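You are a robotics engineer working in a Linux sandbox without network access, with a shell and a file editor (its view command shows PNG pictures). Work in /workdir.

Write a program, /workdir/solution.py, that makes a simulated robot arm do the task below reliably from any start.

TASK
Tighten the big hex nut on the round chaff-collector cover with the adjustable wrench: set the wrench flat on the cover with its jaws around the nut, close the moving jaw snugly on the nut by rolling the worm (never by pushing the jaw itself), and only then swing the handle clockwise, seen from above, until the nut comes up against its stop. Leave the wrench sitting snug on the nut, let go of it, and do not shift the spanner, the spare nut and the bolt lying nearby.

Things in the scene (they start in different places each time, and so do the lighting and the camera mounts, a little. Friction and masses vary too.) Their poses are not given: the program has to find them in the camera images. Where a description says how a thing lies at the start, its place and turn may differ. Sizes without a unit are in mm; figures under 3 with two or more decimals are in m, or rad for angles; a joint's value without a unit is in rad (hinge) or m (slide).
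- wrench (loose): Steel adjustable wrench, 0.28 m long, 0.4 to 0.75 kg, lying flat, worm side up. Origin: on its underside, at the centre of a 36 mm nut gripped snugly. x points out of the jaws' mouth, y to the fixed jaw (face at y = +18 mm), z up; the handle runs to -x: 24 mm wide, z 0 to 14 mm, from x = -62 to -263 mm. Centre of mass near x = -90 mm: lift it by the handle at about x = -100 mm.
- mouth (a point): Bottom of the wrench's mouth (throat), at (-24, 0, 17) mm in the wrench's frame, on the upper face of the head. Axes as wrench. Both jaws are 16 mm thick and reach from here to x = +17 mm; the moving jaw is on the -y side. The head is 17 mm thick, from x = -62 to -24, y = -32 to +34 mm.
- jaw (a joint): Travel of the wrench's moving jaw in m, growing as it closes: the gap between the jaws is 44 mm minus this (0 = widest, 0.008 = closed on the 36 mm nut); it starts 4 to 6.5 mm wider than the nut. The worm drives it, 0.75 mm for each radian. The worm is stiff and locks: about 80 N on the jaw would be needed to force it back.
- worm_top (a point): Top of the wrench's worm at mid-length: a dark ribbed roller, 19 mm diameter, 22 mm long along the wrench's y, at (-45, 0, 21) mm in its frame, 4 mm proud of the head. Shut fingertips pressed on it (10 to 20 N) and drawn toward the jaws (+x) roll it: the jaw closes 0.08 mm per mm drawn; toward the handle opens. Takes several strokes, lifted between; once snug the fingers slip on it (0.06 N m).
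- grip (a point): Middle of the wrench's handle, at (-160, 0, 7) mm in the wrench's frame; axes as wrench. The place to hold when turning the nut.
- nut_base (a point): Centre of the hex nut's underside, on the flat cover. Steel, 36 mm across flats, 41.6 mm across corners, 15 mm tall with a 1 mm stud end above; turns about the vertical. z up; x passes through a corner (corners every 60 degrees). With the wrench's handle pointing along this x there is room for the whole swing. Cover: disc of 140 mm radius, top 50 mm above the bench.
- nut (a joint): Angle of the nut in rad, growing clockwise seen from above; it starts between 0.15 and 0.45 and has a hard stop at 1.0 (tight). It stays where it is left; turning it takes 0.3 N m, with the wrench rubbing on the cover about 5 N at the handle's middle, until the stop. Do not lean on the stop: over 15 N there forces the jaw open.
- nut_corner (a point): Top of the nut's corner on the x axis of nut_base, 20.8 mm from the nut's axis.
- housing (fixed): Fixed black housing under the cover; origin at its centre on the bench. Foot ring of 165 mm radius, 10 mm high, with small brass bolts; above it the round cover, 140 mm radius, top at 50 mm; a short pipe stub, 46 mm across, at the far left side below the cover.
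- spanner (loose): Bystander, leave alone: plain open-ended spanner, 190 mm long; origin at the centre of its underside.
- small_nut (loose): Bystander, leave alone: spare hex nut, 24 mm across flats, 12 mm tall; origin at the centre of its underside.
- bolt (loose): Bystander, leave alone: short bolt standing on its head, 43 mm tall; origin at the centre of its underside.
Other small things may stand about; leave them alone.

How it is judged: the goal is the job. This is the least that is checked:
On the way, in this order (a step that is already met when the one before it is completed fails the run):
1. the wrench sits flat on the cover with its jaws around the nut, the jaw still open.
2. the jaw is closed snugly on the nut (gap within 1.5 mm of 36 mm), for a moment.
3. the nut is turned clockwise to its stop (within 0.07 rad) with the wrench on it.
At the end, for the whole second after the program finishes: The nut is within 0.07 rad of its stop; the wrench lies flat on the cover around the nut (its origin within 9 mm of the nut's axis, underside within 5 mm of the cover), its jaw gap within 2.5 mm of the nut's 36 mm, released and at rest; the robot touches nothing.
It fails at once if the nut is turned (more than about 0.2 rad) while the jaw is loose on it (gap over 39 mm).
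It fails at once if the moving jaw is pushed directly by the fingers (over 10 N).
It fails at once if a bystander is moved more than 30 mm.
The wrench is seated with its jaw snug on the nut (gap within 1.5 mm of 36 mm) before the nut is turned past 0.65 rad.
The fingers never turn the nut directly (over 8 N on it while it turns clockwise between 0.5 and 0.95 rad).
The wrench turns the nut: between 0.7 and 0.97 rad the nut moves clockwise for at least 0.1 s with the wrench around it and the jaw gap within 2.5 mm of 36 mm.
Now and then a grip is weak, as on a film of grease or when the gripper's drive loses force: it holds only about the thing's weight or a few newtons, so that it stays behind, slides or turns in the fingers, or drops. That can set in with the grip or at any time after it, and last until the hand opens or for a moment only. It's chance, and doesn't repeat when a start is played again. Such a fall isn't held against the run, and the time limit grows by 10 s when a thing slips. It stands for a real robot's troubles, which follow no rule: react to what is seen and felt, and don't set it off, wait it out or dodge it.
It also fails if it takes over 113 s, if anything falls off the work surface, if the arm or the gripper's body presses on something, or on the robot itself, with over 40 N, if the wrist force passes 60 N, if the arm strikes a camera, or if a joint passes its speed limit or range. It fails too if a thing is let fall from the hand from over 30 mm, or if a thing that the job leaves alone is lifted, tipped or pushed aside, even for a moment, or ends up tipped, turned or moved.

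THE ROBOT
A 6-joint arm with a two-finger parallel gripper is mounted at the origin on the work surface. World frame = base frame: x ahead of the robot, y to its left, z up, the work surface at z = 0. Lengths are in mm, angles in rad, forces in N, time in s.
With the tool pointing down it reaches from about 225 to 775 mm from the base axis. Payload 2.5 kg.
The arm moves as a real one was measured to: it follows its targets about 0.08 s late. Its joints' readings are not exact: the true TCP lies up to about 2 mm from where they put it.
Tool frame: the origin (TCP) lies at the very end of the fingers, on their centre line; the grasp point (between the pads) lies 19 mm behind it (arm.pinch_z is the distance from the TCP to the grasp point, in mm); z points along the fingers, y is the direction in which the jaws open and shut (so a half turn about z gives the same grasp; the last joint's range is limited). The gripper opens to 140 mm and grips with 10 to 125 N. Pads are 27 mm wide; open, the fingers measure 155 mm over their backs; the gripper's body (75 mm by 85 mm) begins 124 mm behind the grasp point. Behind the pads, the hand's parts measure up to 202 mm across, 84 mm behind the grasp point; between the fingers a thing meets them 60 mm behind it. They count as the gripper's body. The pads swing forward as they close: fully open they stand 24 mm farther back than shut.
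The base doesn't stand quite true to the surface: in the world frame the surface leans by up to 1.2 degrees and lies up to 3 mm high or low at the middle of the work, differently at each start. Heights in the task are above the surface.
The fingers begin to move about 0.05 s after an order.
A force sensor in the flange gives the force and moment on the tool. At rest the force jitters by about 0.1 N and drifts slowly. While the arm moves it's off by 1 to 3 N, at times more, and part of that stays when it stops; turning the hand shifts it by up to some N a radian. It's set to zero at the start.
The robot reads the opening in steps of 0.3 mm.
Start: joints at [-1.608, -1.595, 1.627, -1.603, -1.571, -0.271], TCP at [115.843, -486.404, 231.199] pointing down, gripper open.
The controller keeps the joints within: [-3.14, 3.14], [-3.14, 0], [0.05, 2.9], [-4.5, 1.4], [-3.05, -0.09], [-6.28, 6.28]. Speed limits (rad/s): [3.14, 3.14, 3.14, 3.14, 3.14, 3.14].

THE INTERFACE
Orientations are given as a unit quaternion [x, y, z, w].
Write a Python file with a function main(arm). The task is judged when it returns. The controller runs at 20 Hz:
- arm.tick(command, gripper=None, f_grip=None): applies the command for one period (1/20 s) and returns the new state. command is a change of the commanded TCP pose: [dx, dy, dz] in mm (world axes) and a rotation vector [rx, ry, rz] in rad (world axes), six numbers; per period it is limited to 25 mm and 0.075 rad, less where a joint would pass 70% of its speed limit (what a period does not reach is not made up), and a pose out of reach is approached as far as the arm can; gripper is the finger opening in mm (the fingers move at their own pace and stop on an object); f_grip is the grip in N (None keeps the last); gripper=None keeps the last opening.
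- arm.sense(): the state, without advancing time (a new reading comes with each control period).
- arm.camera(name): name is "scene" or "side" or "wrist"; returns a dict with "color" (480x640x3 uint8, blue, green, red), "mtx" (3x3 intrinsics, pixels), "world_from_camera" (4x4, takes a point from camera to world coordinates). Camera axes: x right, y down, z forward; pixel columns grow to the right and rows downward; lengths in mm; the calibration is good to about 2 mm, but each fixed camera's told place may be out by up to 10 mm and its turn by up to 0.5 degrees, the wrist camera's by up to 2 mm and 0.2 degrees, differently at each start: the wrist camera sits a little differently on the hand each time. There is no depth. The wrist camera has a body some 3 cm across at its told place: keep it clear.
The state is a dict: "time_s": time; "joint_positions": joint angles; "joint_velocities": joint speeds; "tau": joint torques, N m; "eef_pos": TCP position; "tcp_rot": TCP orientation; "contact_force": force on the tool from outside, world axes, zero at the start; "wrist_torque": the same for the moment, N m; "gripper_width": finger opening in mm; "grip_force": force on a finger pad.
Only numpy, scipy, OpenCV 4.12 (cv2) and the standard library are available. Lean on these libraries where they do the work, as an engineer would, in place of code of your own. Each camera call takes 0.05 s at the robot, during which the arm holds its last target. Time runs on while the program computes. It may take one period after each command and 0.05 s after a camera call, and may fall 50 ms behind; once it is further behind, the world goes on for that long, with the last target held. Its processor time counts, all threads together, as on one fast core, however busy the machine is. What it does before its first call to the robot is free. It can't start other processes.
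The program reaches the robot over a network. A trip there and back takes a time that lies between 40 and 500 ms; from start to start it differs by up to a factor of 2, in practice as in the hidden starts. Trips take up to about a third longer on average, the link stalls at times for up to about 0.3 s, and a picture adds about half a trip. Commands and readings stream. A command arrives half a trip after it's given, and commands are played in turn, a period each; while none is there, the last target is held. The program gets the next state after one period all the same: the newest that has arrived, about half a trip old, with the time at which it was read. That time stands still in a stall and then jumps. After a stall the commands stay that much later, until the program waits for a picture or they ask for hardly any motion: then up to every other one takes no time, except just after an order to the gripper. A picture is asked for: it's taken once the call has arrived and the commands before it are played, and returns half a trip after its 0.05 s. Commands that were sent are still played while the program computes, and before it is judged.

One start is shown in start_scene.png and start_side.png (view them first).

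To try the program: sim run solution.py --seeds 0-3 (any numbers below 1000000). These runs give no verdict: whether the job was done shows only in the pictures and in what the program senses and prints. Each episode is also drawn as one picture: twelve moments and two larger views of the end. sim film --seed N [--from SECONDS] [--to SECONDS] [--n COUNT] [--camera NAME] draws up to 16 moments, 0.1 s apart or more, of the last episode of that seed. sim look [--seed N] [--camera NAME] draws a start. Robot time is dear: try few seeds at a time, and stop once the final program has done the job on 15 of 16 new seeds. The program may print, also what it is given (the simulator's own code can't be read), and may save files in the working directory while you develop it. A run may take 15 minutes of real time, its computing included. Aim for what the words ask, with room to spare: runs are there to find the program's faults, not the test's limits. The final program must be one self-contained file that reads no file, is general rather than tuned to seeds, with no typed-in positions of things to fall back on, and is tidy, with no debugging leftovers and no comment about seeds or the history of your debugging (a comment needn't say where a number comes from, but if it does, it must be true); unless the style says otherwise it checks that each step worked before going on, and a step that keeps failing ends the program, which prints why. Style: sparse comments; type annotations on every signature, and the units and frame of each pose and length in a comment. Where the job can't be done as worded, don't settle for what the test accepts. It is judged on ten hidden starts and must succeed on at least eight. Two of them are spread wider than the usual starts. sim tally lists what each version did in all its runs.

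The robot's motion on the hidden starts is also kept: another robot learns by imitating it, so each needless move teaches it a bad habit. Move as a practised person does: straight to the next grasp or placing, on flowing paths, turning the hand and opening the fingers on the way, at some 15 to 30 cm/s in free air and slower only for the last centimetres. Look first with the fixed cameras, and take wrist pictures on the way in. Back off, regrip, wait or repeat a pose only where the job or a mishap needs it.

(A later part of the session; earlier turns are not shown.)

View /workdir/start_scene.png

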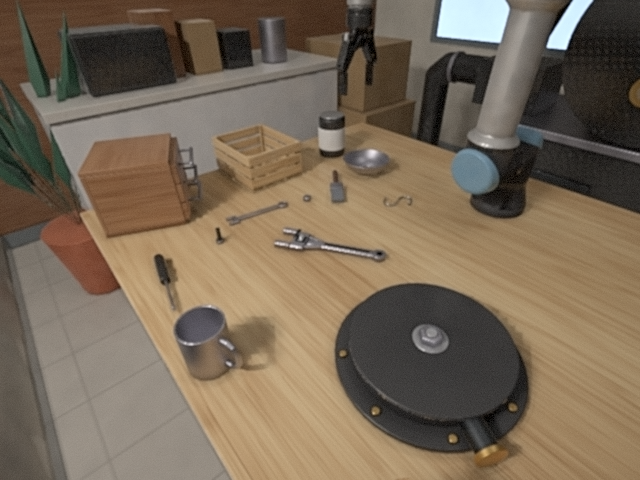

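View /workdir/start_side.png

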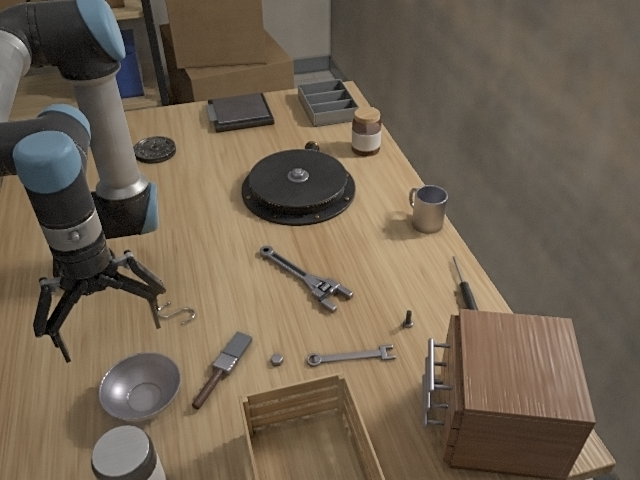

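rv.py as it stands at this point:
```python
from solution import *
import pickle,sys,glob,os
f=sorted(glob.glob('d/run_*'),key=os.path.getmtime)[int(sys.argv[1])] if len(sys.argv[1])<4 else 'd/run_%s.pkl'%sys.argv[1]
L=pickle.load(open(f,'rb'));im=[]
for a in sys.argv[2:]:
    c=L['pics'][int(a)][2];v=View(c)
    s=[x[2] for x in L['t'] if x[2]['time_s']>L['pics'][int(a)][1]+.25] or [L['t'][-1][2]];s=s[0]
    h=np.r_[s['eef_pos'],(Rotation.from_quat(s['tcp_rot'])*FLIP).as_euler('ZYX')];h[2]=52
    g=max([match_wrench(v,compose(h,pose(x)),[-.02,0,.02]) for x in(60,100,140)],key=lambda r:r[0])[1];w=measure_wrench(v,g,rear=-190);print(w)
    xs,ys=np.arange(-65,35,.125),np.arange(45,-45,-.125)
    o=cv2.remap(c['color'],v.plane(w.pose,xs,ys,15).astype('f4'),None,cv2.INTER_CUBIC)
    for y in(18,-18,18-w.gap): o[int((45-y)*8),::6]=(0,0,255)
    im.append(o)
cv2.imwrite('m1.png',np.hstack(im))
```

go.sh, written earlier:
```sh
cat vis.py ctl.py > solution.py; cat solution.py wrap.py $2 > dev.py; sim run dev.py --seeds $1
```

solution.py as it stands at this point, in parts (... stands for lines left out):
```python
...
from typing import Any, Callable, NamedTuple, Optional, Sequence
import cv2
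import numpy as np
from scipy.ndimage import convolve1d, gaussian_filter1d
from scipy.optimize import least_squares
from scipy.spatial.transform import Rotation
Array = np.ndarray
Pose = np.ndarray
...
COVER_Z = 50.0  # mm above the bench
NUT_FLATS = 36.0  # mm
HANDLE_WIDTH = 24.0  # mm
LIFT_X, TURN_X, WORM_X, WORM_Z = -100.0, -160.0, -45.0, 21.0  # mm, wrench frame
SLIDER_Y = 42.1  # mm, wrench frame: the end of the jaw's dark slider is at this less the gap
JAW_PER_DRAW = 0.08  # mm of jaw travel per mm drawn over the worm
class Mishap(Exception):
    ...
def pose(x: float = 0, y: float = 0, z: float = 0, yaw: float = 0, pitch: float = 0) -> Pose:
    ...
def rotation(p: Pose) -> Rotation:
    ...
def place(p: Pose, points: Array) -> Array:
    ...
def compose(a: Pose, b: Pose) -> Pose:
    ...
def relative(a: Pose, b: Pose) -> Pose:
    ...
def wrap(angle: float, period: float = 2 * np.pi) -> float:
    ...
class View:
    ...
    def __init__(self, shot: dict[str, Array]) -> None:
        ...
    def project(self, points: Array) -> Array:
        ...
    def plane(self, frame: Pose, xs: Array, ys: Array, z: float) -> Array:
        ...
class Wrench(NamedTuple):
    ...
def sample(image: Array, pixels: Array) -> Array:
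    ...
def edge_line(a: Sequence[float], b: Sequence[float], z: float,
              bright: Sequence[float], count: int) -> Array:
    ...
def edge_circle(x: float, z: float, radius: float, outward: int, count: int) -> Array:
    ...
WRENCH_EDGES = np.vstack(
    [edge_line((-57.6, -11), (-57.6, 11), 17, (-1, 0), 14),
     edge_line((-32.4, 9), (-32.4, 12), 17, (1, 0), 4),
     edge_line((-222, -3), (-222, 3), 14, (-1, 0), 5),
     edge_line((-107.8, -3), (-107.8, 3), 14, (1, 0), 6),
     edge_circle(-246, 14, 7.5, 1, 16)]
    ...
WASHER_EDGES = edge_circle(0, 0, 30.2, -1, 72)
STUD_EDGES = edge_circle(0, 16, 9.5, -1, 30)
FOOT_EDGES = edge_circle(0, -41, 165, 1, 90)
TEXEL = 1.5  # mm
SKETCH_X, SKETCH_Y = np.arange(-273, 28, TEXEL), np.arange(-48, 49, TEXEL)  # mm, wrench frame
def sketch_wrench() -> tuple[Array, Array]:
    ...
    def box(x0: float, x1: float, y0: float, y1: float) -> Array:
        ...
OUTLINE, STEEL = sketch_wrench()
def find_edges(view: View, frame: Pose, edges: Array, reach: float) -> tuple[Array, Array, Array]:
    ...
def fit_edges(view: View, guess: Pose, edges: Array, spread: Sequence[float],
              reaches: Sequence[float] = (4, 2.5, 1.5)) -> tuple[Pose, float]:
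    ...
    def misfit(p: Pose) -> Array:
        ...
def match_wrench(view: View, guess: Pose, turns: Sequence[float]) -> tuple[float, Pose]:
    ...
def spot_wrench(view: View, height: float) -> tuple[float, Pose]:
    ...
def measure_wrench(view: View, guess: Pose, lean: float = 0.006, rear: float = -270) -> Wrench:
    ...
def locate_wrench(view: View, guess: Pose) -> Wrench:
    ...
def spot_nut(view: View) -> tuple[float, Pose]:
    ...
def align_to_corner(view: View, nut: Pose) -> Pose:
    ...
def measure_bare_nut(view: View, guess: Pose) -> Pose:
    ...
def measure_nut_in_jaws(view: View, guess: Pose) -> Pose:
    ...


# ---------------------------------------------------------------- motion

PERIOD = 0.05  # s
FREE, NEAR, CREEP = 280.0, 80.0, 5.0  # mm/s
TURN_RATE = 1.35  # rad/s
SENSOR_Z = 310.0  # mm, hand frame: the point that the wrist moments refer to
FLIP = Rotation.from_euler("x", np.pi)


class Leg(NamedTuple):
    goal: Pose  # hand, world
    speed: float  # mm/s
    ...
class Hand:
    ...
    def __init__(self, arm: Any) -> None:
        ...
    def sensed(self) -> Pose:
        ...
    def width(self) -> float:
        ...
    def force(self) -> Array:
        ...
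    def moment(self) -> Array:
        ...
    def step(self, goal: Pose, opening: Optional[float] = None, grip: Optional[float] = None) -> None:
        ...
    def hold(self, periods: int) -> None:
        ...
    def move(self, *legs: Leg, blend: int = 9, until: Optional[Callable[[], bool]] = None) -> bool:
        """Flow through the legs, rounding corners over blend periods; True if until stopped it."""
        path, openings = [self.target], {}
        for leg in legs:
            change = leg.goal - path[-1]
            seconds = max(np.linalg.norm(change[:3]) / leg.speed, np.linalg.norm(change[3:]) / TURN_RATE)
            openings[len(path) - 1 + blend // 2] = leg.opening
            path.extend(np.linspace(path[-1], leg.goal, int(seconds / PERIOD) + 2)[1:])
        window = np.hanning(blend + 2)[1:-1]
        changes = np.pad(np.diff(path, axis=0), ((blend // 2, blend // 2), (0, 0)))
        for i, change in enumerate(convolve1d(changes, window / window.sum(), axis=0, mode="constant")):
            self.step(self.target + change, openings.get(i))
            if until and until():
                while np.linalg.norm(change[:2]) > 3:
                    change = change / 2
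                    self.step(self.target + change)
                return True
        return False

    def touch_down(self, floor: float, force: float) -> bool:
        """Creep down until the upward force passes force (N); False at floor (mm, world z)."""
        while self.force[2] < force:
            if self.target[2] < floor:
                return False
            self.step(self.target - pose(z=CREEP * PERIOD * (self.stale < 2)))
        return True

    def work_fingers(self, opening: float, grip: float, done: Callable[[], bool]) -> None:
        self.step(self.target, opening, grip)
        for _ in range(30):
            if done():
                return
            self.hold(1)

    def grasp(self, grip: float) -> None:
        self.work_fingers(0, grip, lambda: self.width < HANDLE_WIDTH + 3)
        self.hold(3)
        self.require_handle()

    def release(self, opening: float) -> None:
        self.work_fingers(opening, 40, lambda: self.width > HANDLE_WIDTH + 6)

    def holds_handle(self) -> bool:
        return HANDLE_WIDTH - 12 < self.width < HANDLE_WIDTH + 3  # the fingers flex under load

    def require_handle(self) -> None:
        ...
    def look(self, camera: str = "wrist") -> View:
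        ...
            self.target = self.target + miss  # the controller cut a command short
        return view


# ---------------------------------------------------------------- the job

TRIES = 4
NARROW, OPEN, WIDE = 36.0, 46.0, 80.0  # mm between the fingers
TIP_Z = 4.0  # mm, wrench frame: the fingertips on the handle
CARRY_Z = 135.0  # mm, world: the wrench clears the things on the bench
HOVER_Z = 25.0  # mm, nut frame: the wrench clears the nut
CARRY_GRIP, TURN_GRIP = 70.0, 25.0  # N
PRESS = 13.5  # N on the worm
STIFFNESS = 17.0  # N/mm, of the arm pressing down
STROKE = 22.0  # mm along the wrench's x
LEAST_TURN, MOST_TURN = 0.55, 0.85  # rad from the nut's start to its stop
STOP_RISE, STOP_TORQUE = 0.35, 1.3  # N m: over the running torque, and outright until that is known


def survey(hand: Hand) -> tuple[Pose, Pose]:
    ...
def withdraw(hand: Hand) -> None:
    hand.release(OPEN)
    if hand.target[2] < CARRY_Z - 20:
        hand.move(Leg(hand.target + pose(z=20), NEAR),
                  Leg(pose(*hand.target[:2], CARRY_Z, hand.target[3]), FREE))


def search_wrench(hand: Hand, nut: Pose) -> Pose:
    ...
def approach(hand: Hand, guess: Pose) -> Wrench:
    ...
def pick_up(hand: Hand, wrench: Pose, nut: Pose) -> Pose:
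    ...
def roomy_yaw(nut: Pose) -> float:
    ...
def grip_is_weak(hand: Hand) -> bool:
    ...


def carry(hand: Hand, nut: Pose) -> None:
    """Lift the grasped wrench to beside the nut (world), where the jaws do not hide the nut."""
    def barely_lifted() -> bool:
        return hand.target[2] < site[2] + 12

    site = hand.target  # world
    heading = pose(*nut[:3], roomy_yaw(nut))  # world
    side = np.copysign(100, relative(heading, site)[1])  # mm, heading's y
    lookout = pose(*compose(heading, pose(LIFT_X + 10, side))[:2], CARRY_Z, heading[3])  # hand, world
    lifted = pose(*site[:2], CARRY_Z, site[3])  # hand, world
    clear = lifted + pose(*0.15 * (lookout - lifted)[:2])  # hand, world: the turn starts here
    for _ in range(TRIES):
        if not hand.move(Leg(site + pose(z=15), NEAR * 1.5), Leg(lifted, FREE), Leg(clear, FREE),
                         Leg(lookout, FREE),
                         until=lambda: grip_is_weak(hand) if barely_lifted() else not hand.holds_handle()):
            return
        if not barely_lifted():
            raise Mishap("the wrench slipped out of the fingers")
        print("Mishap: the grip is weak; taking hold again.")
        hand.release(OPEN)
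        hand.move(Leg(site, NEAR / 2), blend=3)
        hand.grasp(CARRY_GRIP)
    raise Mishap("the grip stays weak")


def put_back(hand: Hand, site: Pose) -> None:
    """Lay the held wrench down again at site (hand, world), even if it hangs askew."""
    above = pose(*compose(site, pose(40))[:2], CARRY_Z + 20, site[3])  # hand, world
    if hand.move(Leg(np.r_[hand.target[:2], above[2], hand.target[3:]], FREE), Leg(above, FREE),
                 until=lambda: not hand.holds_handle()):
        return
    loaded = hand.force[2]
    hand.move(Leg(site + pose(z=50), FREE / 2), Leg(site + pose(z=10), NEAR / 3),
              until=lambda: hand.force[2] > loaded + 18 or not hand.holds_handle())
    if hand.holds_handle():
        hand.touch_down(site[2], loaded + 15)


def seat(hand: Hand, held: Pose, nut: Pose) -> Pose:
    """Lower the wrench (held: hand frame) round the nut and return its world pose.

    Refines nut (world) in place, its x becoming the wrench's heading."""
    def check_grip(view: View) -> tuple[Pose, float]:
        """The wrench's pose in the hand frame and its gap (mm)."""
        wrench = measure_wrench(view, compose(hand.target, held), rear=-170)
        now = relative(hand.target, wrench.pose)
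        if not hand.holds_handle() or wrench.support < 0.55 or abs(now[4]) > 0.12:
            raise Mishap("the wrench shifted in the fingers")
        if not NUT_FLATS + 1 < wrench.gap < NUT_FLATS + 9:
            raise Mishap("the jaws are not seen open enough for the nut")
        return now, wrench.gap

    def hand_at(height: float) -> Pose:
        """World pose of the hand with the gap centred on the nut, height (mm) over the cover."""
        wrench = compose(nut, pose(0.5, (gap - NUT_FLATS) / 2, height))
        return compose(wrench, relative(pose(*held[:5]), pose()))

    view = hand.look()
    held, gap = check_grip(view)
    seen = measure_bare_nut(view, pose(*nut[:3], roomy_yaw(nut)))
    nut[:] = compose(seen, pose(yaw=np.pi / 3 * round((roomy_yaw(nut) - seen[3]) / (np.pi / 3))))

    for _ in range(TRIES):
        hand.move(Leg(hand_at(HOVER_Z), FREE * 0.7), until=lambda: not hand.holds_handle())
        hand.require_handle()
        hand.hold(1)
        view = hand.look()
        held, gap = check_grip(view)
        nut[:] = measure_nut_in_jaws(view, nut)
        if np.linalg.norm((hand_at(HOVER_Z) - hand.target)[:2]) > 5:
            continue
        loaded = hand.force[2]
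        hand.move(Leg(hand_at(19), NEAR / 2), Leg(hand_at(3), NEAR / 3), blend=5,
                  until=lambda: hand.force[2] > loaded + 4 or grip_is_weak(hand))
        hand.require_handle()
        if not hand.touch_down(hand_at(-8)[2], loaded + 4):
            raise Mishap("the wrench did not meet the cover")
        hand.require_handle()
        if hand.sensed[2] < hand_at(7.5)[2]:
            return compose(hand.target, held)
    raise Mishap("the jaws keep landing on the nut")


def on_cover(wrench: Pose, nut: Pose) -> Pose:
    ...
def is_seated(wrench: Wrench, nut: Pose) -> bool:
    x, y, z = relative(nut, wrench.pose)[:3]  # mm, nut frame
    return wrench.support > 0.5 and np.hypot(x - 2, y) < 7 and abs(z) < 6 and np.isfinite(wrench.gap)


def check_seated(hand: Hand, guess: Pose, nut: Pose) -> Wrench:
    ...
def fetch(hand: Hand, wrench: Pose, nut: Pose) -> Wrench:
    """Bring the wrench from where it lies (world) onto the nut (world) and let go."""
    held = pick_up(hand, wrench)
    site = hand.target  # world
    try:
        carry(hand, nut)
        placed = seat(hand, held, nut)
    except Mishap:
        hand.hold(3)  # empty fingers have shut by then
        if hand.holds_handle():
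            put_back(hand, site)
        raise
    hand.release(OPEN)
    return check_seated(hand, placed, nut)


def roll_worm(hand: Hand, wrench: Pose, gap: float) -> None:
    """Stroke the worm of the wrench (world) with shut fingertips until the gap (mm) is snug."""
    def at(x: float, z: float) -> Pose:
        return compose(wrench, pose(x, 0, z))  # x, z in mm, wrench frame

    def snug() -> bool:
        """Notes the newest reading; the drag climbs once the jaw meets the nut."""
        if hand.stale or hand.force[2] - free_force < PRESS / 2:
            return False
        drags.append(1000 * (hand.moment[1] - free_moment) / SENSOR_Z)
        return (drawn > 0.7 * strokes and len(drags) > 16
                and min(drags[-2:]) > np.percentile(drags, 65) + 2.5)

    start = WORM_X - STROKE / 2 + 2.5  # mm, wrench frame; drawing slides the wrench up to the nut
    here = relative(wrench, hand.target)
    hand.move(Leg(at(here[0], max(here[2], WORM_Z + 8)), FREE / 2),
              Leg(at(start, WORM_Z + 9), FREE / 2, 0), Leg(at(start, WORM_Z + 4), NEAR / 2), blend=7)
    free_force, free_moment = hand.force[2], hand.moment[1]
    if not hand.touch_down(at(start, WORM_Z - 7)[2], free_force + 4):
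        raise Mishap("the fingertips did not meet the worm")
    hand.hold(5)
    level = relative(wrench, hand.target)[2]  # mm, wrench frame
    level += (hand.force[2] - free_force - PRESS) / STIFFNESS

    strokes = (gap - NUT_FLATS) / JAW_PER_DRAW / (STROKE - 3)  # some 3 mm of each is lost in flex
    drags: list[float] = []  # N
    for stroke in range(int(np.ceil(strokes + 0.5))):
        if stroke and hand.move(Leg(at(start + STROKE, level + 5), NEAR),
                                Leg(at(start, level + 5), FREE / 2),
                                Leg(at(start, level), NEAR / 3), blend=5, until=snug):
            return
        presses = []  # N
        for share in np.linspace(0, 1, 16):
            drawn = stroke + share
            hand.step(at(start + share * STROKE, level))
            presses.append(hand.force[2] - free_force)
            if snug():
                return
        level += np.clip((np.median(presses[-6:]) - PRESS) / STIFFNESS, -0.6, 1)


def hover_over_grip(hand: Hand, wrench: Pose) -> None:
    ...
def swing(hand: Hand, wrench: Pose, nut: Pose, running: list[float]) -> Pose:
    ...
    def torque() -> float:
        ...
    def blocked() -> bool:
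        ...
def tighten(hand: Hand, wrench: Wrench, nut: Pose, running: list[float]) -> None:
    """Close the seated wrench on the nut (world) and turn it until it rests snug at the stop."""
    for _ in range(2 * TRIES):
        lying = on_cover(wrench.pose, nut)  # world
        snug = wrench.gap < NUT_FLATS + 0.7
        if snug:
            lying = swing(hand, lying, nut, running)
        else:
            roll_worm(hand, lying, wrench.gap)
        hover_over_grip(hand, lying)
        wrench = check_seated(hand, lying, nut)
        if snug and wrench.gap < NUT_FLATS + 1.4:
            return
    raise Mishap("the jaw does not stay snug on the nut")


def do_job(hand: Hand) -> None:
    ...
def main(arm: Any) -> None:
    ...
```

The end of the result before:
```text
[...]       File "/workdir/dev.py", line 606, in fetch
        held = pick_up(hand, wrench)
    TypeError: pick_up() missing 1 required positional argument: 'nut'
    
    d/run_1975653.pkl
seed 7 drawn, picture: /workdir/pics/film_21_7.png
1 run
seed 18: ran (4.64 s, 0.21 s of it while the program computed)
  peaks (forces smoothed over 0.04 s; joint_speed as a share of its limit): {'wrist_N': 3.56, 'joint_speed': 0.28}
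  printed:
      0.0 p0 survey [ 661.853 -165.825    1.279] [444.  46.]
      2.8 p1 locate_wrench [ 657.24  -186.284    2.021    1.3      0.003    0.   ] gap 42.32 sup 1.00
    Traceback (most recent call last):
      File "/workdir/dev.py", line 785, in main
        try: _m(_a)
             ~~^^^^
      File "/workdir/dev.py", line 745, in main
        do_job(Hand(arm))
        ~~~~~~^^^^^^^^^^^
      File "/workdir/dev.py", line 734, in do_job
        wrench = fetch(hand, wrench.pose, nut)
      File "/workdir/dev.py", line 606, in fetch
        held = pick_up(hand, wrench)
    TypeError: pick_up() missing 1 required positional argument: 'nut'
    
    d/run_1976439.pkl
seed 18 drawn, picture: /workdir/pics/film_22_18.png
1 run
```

```bash
cd /workdir; sed -i 's/held = pick_up(hand, wrench)/held = pick_up(hand, wrench, nut)/' ctl.py; bash go.sh 7 inj2.py; bash go.sh 18 inj3.py
```

```text
seed 7: ran (38.45 s, 1.3 s of it while the program computed)
  peaks (forces smoothed over 0.04 s; joint_speed as a share of its limit): {'wrist_N': 20.61, 'joint_speed': 0.3}
  printed:
      0.0 p0 survey [ 652.587 -225.339    0.984] [640. 150.]
      2.7 p1 locate_wrench [ 655.619 -232.211   -3.129    0.987   -0.      -0.   ] gap 41.61 sup 1.00
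    Mishap: injected lean.
      8.9 p3 search_wrench [541.358 123.51    0.      0.969   0.      0.   ]
     10.6 p4 locate_wrench [548.822  65.964  54.569   0.861  -0.211   0.005] gap 41.39 sup 0.90
     14.7 p4 carry None
     14.7 p5 measure_wrench [701.45   73.085 130.847   0.586  -0.001   0.   ] gap 41.53 sup 0.90
     14.7 p5 measure_bare_nut [642.403 137.972  54.368   1.032  -0.01    0.004]
     16.1 p6 measure_wrench [641.112 140.011  79.313   1.028  -0.011   0.004] gap 41.44 sup 0.90
     16.1 p6 measure_nut_in_jaws [643.222 138.171  54.368   1.032  -0.01    0.004]
     18.3 p6 seat rel [ 0.453  2.704 -1.75   0.     0.     0.   ] w 19.6
     18.7 p7 check_seated rel [ 0.774  2.015 -0.117 -0.001] gap 41.43 sup 0.97
     26.8 p7 roll_worm strokes 4 press 14.1 max 15.5 z 20.8
     27.9 p8 check_seated rel [ 3.089  1.091 -0.609 -0.01 ] gap 35.95 sup 1.00
     35.9 p8 swing run 0.42 sd 0.02
     36.6 p9 check_seated rel [ 4.711 -2.149  0.785 -0.779] gap 36.14 sup 1.00
    The nut is at its stop and the wrench sits snug on it.
    d/run_1981402.pkl
seed 7 drawn, picture: /workdir/pics/film_23_7.png
1 run
seed 18: ran (41.08 s, 0.53 s of it while the program computed)
  peaks (forces smoothed over 0.04 s; joint_speed as a share of its limit): {'wrist_N': 22.73, 'joint_speed': 0.31}
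  printed:
      0.0 p0 survey [ 661.853 -165.825    1.279] [444.  46.]
      2.8 p1 locate_wrench [ 657.24  -186.283    2.02     1.3      0.003    0.   ] gap 42.32 sup 1.00
      7.2 p1 carry None
     13.6 p1 put_back None
    Mishap: injected shift.
     15.0 p2 search_wrench [ 658.504 -186.649    0.       1.285    0.       0.   ]
     15.9 p3 locate_wrench [ 656.492 -186.342    1.575    1.299    0.004   -0.   ] gap 42.43 sup 1.00
     20.1 p3 carry None
     20.1 p4 measure_wrench [497.266 -39.346 130.305   0.456  -0.004   0.   ] gap 42.30 sup 0.85
     20.1 p4 measure_bare_nut [440.065  31.261  48.615   0.769   0.003  -0.004]
     21.2 p5 measure_wrench [437.726  34.113  73.839   0.765   0.001  -0.004] gap 42.21 sup 0.92
     21.2 p5 measure_nut_in_jaws [441.574  31.006  48.615   0.769   0.003  -0.004]
     23.3 p5 seat rel [ 0.513  3.12  -1.    -0.     0.     0.   ] w 19.6
     23.6 p6 check_seated rel [ 0.923  2.589  1.084 -0.   ] gap 42.17 sup 0.98
     32.5 p6 roll_worm strokes 5 press 14.6 max 19.3 z 20.9
     33.5 p7 check_seated rel [ 2.855  0.913  0.714 -0.013] gap 35.06 sup 1.00
     38.7 p7 swing run 0.38 sd 0.03
     39.4 p8 check_seated rel [ 3.828 -0.935  1.263 -0.578] gap 35.96 sup 1.00
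    The nut is at its stop and the wrench sits snug on it.
    d/run_1986554.pkl
seed 18 drawn, picture: /workdir/pics/film_24_18.png
1 run
```

```bash
cd /workdir; python3 rv.py 1986554 7 8
```

View /workdir/m1.png

View /workdir/pics/film_23_7.png

```text
Wrench(pose=array([ 4.42993963e+02,  3.36444881e+01,  4.93961688e+01,  7.55857091e-01,
        2.07003345e-03, -4.32751976e-03]), gap=np.float64(35.064425172796064), support=1.0)
Wrench(pose=array([ 4.44977110e+02,  3.29953140e+01,  5.00156726e+01,  1.91005712e-01,
       -1.11919351e-03, -5.28475624e-03]), gap=np.float64(35.96432512609791), support=1.0)
```

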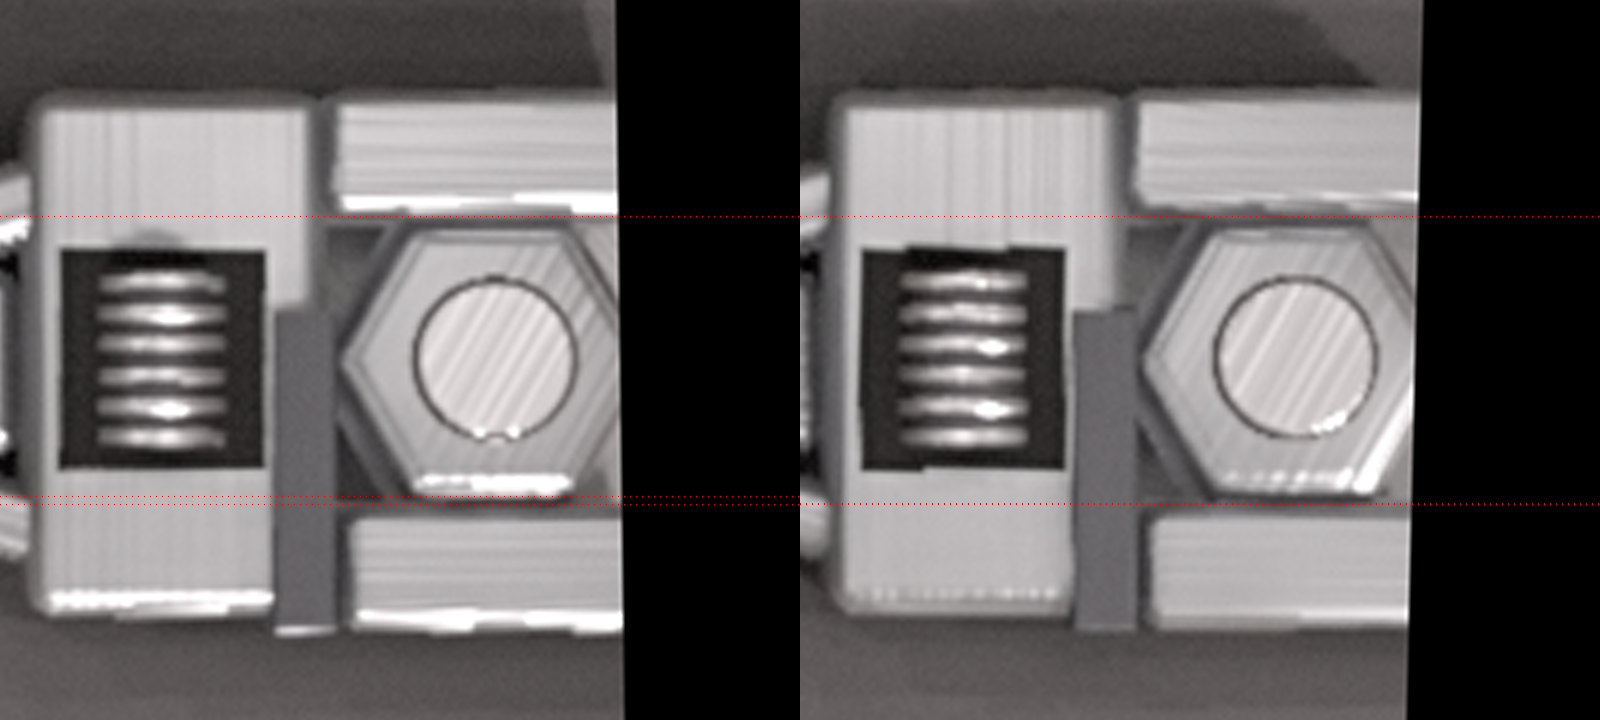

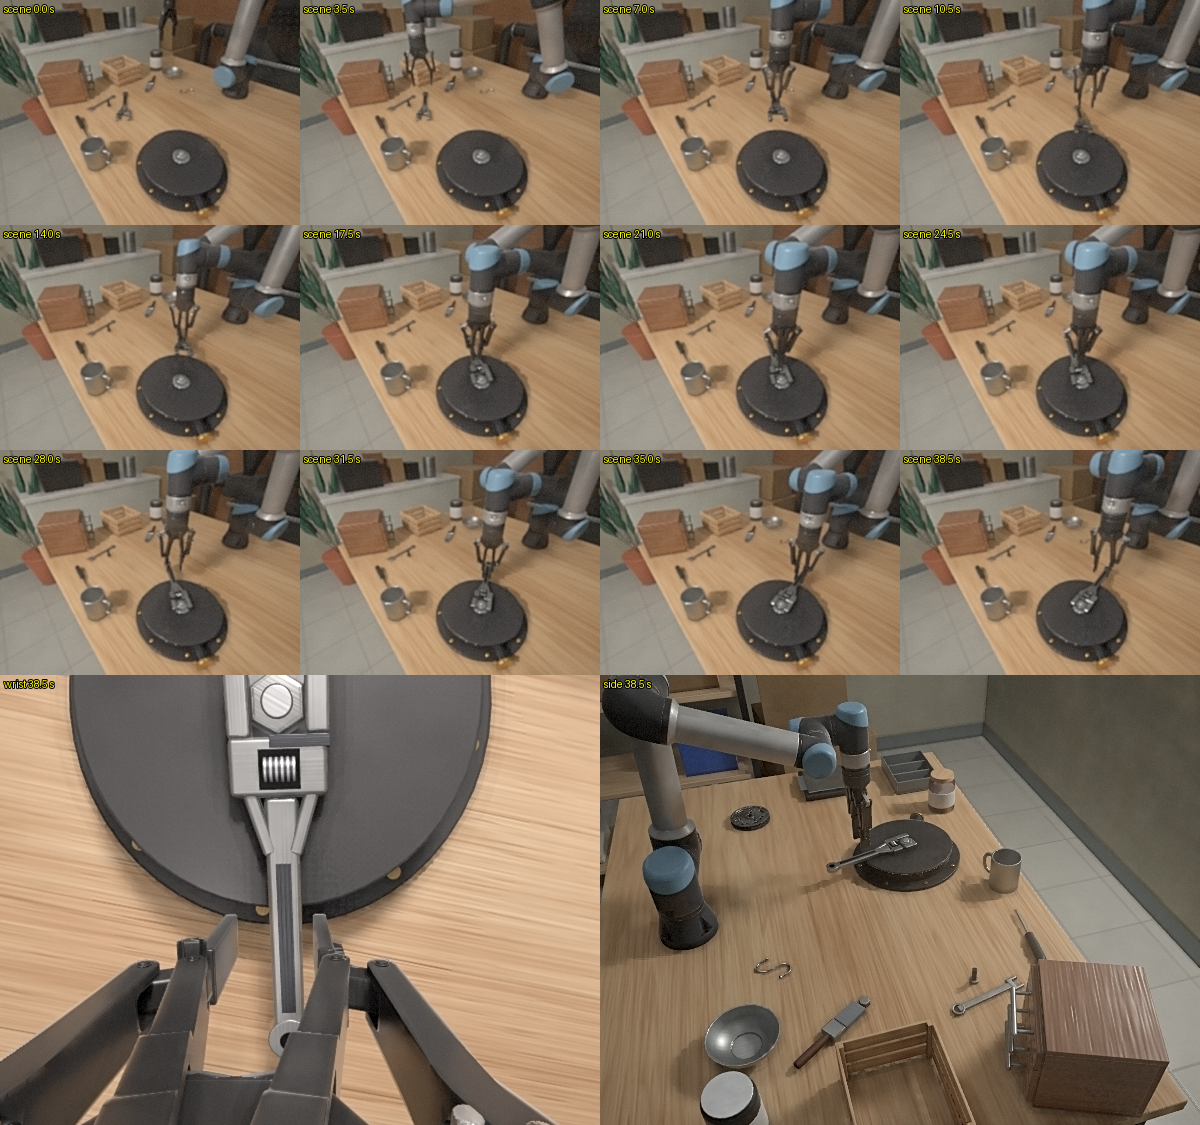

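```bash
cd /workdir; python3 - <<'E'
s=open('ctl.py').read()
def rep(a,b):
    global s
    assert a in s,a
    s=s.replace(a,b)
rep('''gap: float) -> None:
    """Stroke the worm of the wrench (world) with shut fingertips until the gap (mm) is snug."""''','''gap: float) -> bool:
    """Stroke the worm of the wrench (world) to close its gap (mm); True if it was felt to bind."""''')
rep('''        return (drawn > 0.7 * strokes and len(drags) > 16
                and min(drags[-2:]) > np.percentile(drags, 65) + 2.5)''','''        limit = np.percentile(drags, 65) + 2.5 if len(drags) > 20 else SNUG_DRAG
        return drawn > 0.7 * strokes and min(drags[-2:]) > limit''')
rep("strokes + 0.5","strokes + 1")
rep("until=snug):\n            return\n","until=snug):\n            return True\n")
rep("if snug():\n                return\n","if snug():\n                return True\n")
rep("-0.6, 1)\n","-0.6, 1)\n    return False\n")
rep("STIFFNESS = 17","SNUG_DRAG = 11.5  # N, more than the worm takes to roll\nSTIFFNESS = 17")
a=s.index("    for _ in range(2 * TRIES):");b=s.index('    raise Mishap("the jaw does not stay')
s=s[:a]+'''    felt_snug = False
    for _ in range(2 * TRIES):
        lying = on_cover(wrench.pose, nut)  # world
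        snug = wrench.gap < NUT_FLATS + (1.3 if felt_snug else 0.5)  # shadows blur the gap by 1 mm
        if snug:
            lying, felt_snug = swing(hand, lying, nut, running), False
        else:
            felt_snug = roll_worm(hand, lying, wrench.gap)
        hover_over_grip(hand, lying)
        wrench = check_seated(hand, lying, nut)
        if snug and wrench.gap < NUT_FLATS + 1.5:
            return
'''+s[b:]
rep("        if hand.holds_handle():\n            put_back","        if hand.holds_handle() and np.linalg.norm((hand.target - site)[:3]) > 5:\n            put_back")
rep('''    site = hand.target  # world
    heading''','''    def slipping() -> bool:
        return grip_is_weak(hand) if barely_lifted() else not hand.holds_handle()

    site = hand.target  # world
    heading''')
rep('''Leg(lookout, FREE),
                         until=lambda: grip_is_weak(hand) if barely_lifted() else not hand.holds_handle()):''','''Leg(lookout, FREE), until=slipping):''')
rep('''bool]) -> None:
        self.step(self.target, opening, grip)''','''bool]) -> None:
        """Order an opening (mm) and grip (N) and wait until done."""
        self.step(self.target, opening, grip)''')
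rep('''def release(self, opening: float) -> None:
        self.work_fingers(opening,''','''def release(self) -> None:
        self.work_fingers(OPEN,''')
rep("release(OPEN)","release()")
l="NARROW, OPEN, WIDE = 36.0, 46.0, 80.0  # mm between the fingers\n"
rep(l,"");rep("SENSOR_Z = 310",l+"SENSOR_Z = 310")
rep('''-> bool:
    x, y, z = rel''','''-> bool:
    """Whether the wrench lies flat on the cover round the nut (world)."""
    x, y, z = rel''')
rep("    here = relative(wrench, hand.target)\n","    here = relative(wrench, hand.target)  # hand, wrench frame\n")
rep("        placed = seat(hand, held, nut)\n","        placed = seat(hand, held, nut)  # world\n")
rep("pose(*nut[:3], roomy_yaw(nut)))\n","pose(*nut[:3], roomy_yaw(nut)))  # world\n")
rep("held = pick_up(hand, wrench, nut)\n","held = pick_up(hand, wrench, nut)  # wrench, hand frame\n")
open('ctl.py','w').write(s)
E
bash go.sh 100-103 | grep -v "measure_\|carry\|drawn"; sed -n '/the job$/,$p' solution.py | head -150
```

```text
seed 100: ran (29.18 s, 0.23 s of it while the program computed)
  peaks (forces smoothed over 0.04 s; joint_speed as a share of its limit): {'wrist_N': 21.04, 'joint_speed': 0.4}
  printed:
      0.0 p0 survey [ 469.859 -436.327   -2.531] [648. 178.]
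      2.5 p1 locate_wrench [ 479.697 -430.597   -2.424   -2.512   -0.       0.   ] gap 41.29 sup 1.00
     11.3 p3 seat rel [ 0.535  2.627  0.5   -0.     0.     0.   ] w 19.6
     11.6 p4 check_seated rel [ 0.97   2.584  1.025 -0.   ] gap 41.25 sup 0.97
     19.2 p4 roll_worm strokes 4 press 13.0 max 15.0 z 20.7
     20.3 p5 check_seated rel [ 2.627  0.349  1.381 -0.034] gap 35.96 sup 1.00
     26.8 p5 swing run 0.40 sd 0.01
     27.5 p6 check_seated rel [ 4.545 -1.649  0.504 -0.685] gap 35.78 sup 1.00
    The nut is at its stop and the wrench sits snug on it.
    d/run_2001443.pkl
seed 101: ran (31.89 s, 0.23 s of it while the program computed)
  peaks (forces smoothed over 0.04 s; joint_speed as a share of its limit): {'wrist_N': 23.57, 'joint_speed': 0.36}
  printed:
      0.0 p0 survey [ 468.78  -394.966   -1.869] [512.  98.]
      2.5 p1 locate_wrench [ 473.166 -386.522   -2.132   -1.85     0.003   -0.   ] gap 42.26 sup 1.00
     11.6 p3 seat rel [ 0.464  3.199 -0.249  0.     0.     0.001] w 19.6
     12.0 p4 check_seated rel [ 1.343  3.055  0.501 -0.001] gap 42.10 sup 0.97
     20.1 p4 roll_worm strokes 4 press 16.4 max 22.0 z 20.7
     21.2 p5 check_seated rel [ 2.76   0.656  0.78  -0.025] gap 36.19 sup 1.00
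     29.1 p5 swing run 0.56 sd 0.07
     29.9 p6 check_seated rel [ 4.483 -1.625  0.319 -0.766] gap 36.14 sup 1.00
    The nut is at its stop and the wrench sits snug on it.
    d/run_2001166.pkl
seed 102: ran (28.26 s, 0.25 s of it while the program computed)
  peaks (forces smoothed over 0.04 s; joint_speed as a share of its limit): {'wrist_N': 18.42, 'joint_speed': 0.31}
  printed:
      0.0 p0 survey [ 647.607 -259.013   -0.346] [496. 134.]
      2.6 p1 locate_wrench [ 652.418 -235.024   -4.544   -0.325    0.005   -0.   ] gap 42.19 sup 1.00
     10.2 p3 seat rel [ 0.492  3.001 -1.5   -0.     0.     0.   ] w 19.6
     10.5 p4 check_seated rel [ 0.984  2.372  0.491 -0.   ] gap 41.97 sup 0.92
     18.1 p4 roll_worm strokes 4 press 14.4 max 16.8 z 23.1
     19.2 p5 check_seated rel [ 3.092  0.816  0.592 -0.015] gap 35.95 sup 1.00
     25.7 p5 swing run 0.47 sd 0.02
     26.5 p6 check_seated rel [ 3.847 -2.311  0.966 -0.661] gap 36.08 sup 1.00
    The nut is at its stop and the wrench sits snug on it.
    d/run_2000734.pkl
seed 103: ran (28.84 s, 0.28 s of it while the program computed)
  peaks (forces smoothed over 0.04 s; joint_speed as a share of its limit): {'wrist_N': 24.24, 'joint_speed': 0.42}
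  printed:
      0.0 p0 survey [ 569.734 -285.913   -2.336] [496.  18.]
      3.0 p1 locate_wrench [ 578.903 -305.776   -1.878   -2.334    0.002    0.   ] gap 41.65 sup 0.89
     11.6 p3 seat rel [ 0.493  2.76  -0.5    0.     0.     0.001] w 19.6
     11.9 p4 check_seated rel [ 1.104  2.468  0.726 -0.   ] gap 41.46 sup 0.98
     19.6 p4 roll_worm strokes 4 press 15.3 max 17.1 z 21.2
     20.7 p5 check_seated rel [ 2.807  0.707  0.557 -0.022] gap 36.07 sup 1.00
     26.4 p5 swing run 0.41 sd 0.03
     27.1 p6 check_seated rel [ 3.656 -1.015  0.667 -0.607] gap 36.02 sup 1.00
    The nut is at its stop and the wrench sits snug on it.
    d/run_2000737.pkl
4 run
# ---------------------------------------------------------------- the job

TRIES = 4
TIP_Z = 4.0  # mm, wrench frame: the fingertips on the handle
CARRY_Z = 135.0  # mm, world: the wrench clears the things on the bench
HOVER_Z = 25.0  # mm, nut frame: the wrench clears the nut
CARRY_GRIP, TURN_GRIP = 70.0, 25.0  # N
PRESS = 13.5  # N on the worm
SNUG_DRAG = 11.5  # N, more than the worm takes to roll
STIFFNESS = 17.0  # N/mm, of the arm pressing down
STROKE = 22.0  # mm along the wrench's x
LEAST_TURN, MOST_TURN = 0.55, 0.85  # rad from the nut's start to its stop
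STOP_RISE, STOP_TORQUE = 0.35, 1.3  # N m: over the running torque, and outright until that is known


def survey(hand: Hand) -> tuple[Pose, Pose]:
    """Rough world poses of the wrench and the nut from a fixed camera."""
    for camera in ("side", "scene"):
        view = hand.look(camera)
        (wrench_score, wrench), (nut_score, nut) = spot_wrench(view, 0), spot_nut(view)
        if min(wrench_score, nut_score) > 1.05:
            return wrench, nut
    raise Mishap("the fixed cameras do not show both the wrench and the nut")


def withdraw(hand: Hand) -> None:
    hand.release()
    if hand.target[2] < CARRY_Z - 20:
        hand.move(Leg(hand.target + pose(z=20), NEAR),
                  Leg(pose(*hand.target[:2], CARRY_Z, hand.target[3]), FREE))


def search_wrench(hand: Hand, nut: Pose) -> Pose:
    """Rough world pose of the wrench after a mishap, on the bench or by the nut (world)."""
    withdraw(hand)
    results = []
    for camera in ("wrist", "side", "scene"):
        view = hand.look(camera)
        score, wrench = spot_wrench(view, COVER_Z)
        if np.linalg.norm(compose(wrench, pose(LIFT_X))[:2] - nut[:2]) > 140:
            score, wrench = spot_wrench(view, 0)
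        results.append((score, wrench))
        if score > 1.2:
            break
    score, wrench = max(results, key=lambda r: r[0])
    if score < 0.55:
        raise Mishap("no camera shows the wrench lying worm side up")
    return wrench


def approach(hand: Hand, guess: Pose) -> Wrench:
    """Come in over the wrench lying near guess (world) and measure it."""
    above = pose(*compose(guess, pose(LIFT_X - 10, 0, CARRY_Z))[:4])  # hand, world
    hand.move(Leg(above, FREE, WIDE))
    return locate_wrench(hand.look(), guess)


def pick_up(hand: Hand, wrench: Pose, nut: Pose) -> Pose:
    """Grasp the wrench near its centre of mass (wrench, nut: world); returns it in the hand frame."""
    grasp = compose(wrench, pose(LIFT_X, 0, TIP_Z))  # hand, world
    yaw = hand.target[3] + wrap(grasp[3] - hand.target[3])
    grasp[3:] = yaw, grasp[4] if abs(grasp[4]) > 0.04 else 0, 0
    radius = np.linalg.norm((grasp - nut)[:2])  # mm from the nut's axis
    creep = 0.0  # mm of descent to feel through, where a finger may meet the cover's edge or foot
    if radius < 200:
        creep = max(10, nut[2] + 5 - grasp[2]) if radius < 170 else 10
    free = hand.force[2]
    if hand.move(Leg(grasp + pose(z=creep + 40), FREE, NARROW if creep else OPEN),
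                 Leg(grasp + pose(z=creep), NEAR), until=lambda: hand.force[2] > free + 10):
        raise Mishap("the fingers met something on the way to the handle")
    if creep and hand.touch_down(grasp[2], free + 4):
        hand.move(Leg(hand.target + pose(z=2.5), NEAR / 3), blend=3)
    hand.grasp(CARRY_GRIP)
    held = relative(hand.target, wrench)
    return pose(held[0], 0, held[2], 0, held[4])  # the pads centre and square the handle


def roomy_yaw(nut: Pose) -> float:
    """World yaw for the wrench on the nut (world): handle on the robot's side, within reach."""
    reach = np.hypot(*nut[:2])  # mm from the base axis
    return np.arctan2(nut[1], nut[0]) + (0.35 if reach > 395 else 1.75)


def grip_is_weak(hand: Hand) -> bool:
    return hand.state["grip_force"] < 0.6 * CARRY_GRIP


def carry(hand: Hand, nut: Pose) -> None:
    """Lift the grasped wrench to beside the nut (world), where the jaws do not hide the nut."""
    def barely_lifted() -> bool:
        return hand.target[2] < site[2] + 12

    def slipping() -> bool:
        return grip_is_weak(hand) if barely_lifted() else not hand.holds_handle()

    site = hand.target  # world
    heading = pose(*nut[:3], roomy_yaw(nut))  # world
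    side = np.copysign(100, relative(heading, site)[1])  # mm, heading's y
    lookout = pose(*compose(heading, pose(LIFT_X + 10, side))[:2], CARRY_Z, heading[3])  # hand, world
    lifted = pose(*site[:2], CARRY_Z, site[3])  # hand, world
    clear = lifted + pose(*0.15 * (lookout - lifted)[:2])  # hand, world: the turn starts here
    for _ in range(TRIES):
        if not hand.move(Leg(site + pose(z=15), NEAR * 1.5), Leg(lifted, FREE), Leg(clear, FREE),
                         Leg(lookout, FREE), until=slipping):
            return
        if not barely_lifted():
            raise Mishap("the wrench slipped out of the fingers")
        print("Mishap: the grip is weak; taking hold again.")
        hand.release()
        hand.move(Leg(site, NEAR / 2), blend=3)
        hand.grasp(CARRY_GRIP)
    raise Mishap("the grip stays weak")


def put_back(hand: Hand, site: Pose) -> None:
    """Lay the held wrench down again at site (hand, world), even if it hangs askew."""
    above = pose(*compose(site, pose(40))[:2], CARRY_Z + 20, site[3])  # hand, world
    if hand.move(Leg(np.r_[hand.target[:2], above[2], hand.target[3:]], FREE), Leg(above, FREE),
                 until=lambda: not hand.holds_handle()):
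        return
    loaded = hand.force[2]
    hand.move(Leg(site + pose(z=50), FREE / 2), Leg(site + pose(z=10), NEAR / 3),
              until=lambda: hand.force[2] > loaded + 18 or not hand.holds_handle())
    if hand.holds_handle():
        hand.touch_down(site[2], loaded + 15)


def seat(hand: Hand, held: Pose, nut: Pose) -> Pose:
    """Lower the wrench (held: hand frame) round the nut and return its world pose.

    Refines nut (world) in place, its x becoming the wrench's heading."""
    def check_grip(view: View) -> tuple[Pose, float]:
        """The wrench's pose in the hand frame and its gap (mm)."""
        wrench = measure_wrench(view, compose(hand.target, held), rear=-170)
        now = relative(hand.target, wrench.pose)
        if not hand.holds_handle() or wrench.support < 0.55 or abs(now[4]) > 0.12:
            raise Mishap("the wrench shifted in the fingers")
        if not NUT_FLATS + 1 < wrench.gap < NUT_FLATS + 9:
            raise Mishap("the jaws are not seen open enough for the nut")
        return now, wrench.gap

    def hand_at(height: float) -> Pose:
        """World pose of the hand with the gap centred on the nut, height (mm) over the cover."""
        wrench = compose(nut, pose(0.5, (gap - NUT_FLATS) / 2, height))
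        return compose(wrench, relative(pose(*held[:5]), pose()))

    view = hand.look()
    held, gap = check_grip(view)
    seen = measure_bare_nut(view, pose(*nut[:3], roomy_yaw(nut)))  # world
    nut[:] = compose(seen, pose(yaw=np.pi / 3 * round((roomy_yaw(nut) - seen[3]) / (np.pi / 3))))
```

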